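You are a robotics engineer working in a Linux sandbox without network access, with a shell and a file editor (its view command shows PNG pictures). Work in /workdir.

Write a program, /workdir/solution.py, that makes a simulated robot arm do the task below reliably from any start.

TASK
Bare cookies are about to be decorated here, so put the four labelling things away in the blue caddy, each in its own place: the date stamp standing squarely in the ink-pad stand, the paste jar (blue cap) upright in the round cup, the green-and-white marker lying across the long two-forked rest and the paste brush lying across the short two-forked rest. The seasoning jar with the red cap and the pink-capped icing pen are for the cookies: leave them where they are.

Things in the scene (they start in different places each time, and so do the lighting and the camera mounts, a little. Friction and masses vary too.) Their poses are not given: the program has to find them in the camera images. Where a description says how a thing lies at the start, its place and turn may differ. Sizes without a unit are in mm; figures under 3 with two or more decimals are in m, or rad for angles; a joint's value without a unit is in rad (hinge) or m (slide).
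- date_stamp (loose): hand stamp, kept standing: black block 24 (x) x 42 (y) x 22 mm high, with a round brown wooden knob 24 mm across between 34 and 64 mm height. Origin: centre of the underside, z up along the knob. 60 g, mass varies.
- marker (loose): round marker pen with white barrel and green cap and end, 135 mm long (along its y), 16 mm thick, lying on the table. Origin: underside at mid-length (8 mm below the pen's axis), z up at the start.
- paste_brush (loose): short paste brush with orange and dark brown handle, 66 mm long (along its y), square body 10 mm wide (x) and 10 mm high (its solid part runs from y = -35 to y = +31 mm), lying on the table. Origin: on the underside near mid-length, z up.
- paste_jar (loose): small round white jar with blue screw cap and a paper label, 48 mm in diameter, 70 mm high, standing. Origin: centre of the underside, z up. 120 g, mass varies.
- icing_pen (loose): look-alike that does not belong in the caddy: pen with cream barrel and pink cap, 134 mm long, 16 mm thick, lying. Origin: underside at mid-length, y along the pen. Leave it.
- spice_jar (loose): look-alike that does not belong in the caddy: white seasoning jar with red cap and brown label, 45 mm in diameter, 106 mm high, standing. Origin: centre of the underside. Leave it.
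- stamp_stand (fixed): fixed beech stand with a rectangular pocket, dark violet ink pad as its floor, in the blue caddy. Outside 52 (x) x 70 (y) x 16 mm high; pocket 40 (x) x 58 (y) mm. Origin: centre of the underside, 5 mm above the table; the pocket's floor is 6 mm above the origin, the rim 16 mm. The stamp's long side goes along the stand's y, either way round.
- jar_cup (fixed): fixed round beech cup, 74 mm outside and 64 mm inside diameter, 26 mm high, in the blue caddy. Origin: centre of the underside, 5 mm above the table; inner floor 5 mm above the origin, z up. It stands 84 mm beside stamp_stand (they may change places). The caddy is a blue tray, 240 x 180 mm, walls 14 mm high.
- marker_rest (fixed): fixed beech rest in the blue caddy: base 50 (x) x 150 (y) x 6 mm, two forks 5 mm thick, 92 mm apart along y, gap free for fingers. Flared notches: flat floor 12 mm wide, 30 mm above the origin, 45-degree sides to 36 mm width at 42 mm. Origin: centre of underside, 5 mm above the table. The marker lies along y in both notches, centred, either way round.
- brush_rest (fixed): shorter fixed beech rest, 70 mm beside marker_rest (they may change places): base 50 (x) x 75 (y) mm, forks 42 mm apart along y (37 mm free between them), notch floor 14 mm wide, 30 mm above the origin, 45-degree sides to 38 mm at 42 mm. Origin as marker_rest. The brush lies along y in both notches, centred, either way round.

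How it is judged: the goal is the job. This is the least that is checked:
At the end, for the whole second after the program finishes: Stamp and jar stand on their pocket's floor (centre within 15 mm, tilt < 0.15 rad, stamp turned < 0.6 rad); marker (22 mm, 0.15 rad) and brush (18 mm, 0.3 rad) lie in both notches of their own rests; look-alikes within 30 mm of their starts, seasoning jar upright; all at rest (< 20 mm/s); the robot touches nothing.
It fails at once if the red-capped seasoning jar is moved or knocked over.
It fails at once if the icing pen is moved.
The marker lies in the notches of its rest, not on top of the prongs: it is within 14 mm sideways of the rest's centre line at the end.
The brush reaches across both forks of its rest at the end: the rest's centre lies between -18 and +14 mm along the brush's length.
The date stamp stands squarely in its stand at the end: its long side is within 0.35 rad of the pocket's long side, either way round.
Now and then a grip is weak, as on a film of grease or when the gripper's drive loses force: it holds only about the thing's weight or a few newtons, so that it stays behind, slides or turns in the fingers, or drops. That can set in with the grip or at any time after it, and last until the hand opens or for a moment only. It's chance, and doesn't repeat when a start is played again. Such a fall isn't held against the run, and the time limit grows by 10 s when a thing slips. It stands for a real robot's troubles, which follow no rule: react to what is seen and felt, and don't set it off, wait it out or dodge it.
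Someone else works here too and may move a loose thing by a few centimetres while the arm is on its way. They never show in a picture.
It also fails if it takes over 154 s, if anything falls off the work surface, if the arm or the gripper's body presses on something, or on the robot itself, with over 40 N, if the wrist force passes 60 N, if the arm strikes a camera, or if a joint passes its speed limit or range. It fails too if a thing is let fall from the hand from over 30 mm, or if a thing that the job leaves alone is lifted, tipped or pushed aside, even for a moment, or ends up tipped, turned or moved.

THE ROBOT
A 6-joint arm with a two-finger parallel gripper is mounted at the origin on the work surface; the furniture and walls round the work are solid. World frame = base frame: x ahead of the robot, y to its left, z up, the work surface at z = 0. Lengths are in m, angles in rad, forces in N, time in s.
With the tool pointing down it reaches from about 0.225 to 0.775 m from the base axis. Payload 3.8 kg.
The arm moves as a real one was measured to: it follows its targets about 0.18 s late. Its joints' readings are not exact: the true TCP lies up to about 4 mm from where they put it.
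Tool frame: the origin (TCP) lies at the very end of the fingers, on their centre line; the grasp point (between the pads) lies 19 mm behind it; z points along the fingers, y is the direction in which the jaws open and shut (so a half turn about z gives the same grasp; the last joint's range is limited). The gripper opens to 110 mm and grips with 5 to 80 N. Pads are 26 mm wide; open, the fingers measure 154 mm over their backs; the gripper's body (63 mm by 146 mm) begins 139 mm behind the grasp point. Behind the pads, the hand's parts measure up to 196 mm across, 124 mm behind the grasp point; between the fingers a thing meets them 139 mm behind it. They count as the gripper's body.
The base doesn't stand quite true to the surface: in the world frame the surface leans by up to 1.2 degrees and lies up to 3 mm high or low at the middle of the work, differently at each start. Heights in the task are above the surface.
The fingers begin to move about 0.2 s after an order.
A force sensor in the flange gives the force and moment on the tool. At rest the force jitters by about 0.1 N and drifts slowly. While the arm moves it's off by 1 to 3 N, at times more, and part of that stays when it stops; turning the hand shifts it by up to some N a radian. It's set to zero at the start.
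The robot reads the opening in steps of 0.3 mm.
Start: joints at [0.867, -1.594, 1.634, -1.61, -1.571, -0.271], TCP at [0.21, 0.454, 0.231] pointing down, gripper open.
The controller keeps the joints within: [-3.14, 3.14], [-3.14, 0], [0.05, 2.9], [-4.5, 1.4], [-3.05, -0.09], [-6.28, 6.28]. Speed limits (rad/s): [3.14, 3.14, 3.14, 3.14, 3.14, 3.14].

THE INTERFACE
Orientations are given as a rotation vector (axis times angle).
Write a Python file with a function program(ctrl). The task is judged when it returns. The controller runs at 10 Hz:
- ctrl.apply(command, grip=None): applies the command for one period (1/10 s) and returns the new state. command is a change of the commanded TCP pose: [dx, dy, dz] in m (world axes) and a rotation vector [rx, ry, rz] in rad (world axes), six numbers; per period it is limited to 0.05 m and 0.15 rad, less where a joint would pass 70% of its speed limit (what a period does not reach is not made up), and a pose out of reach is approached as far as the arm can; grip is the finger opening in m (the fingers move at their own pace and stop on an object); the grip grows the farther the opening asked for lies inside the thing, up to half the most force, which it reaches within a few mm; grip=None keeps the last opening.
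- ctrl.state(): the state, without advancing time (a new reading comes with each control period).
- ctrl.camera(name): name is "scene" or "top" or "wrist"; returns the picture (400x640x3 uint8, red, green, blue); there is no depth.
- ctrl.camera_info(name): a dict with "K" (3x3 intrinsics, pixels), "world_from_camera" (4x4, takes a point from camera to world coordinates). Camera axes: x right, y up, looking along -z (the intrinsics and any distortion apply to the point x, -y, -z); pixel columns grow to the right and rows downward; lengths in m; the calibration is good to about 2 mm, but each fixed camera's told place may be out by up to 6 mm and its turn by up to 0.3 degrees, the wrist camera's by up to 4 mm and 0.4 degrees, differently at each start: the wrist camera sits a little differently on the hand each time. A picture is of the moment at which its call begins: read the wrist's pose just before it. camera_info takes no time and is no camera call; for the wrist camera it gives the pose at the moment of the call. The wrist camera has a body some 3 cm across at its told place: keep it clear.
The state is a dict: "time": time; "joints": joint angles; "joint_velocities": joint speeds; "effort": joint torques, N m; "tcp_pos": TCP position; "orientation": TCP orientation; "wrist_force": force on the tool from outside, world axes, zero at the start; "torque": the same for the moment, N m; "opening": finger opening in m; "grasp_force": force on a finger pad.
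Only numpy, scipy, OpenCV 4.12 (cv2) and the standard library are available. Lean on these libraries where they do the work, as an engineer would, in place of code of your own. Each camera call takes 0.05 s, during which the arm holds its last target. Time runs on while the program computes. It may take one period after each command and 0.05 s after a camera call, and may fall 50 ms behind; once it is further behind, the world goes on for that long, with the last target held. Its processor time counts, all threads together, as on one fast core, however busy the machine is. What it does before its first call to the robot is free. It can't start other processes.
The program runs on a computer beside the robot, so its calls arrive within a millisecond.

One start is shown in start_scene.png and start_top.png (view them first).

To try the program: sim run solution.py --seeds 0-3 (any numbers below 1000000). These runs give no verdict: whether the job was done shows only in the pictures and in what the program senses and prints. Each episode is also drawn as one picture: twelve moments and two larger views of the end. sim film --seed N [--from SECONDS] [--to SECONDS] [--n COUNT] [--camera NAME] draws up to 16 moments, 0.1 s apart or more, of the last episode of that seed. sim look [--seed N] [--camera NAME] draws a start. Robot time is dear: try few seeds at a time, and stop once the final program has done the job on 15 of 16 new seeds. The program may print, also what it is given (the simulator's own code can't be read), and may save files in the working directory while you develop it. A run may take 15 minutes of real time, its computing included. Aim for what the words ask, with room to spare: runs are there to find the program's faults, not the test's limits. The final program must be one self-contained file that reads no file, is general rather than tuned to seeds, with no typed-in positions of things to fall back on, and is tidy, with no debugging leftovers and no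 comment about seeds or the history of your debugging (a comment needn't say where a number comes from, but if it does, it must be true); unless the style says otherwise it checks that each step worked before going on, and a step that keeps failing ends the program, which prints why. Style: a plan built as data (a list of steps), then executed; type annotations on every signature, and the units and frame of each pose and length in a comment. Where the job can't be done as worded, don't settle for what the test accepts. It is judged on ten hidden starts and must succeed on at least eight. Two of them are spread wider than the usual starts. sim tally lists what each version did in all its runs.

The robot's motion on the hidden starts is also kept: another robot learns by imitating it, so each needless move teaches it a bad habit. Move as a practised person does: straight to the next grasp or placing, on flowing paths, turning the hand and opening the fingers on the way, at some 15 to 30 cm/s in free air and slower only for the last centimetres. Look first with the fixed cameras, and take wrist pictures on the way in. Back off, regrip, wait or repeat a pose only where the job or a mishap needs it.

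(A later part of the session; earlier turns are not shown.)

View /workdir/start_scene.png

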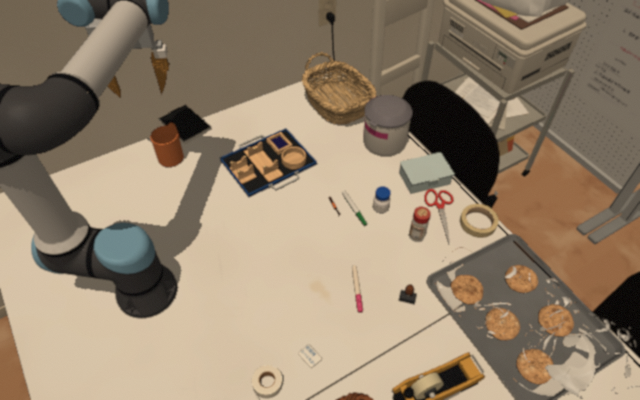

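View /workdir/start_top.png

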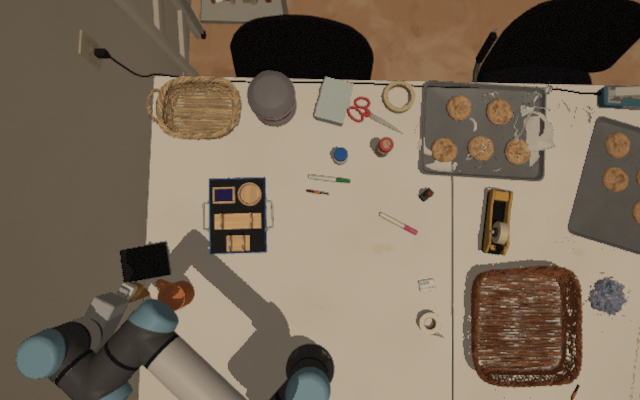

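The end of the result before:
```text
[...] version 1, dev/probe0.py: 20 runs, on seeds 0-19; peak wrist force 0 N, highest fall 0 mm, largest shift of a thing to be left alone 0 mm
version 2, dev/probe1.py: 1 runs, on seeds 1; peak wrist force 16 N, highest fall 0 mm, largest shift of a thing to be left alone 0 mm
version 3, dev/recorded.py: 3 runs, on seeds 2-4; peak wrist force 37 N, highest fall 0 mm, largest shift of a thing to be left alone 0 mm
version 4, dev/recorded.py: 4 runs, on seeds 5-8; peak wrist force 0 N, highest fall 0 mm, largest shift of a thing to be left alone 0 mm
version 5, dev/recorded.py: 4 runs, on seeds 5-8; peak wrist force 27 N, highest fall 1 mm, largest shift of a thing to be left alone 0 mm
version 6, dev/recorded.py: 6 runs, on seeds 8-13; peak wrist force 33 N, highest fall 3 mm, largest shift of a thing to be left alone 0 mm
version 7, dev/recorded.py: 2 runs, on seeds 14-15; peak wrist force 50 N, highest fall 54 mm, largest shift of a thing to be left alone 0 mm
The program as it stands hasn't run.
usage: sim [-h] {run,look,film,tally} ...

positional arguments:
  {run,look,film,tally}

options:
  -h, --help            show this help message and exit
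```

View /workdir/pics/film_40_14.png

View /workdir/pics/film_40_15.png

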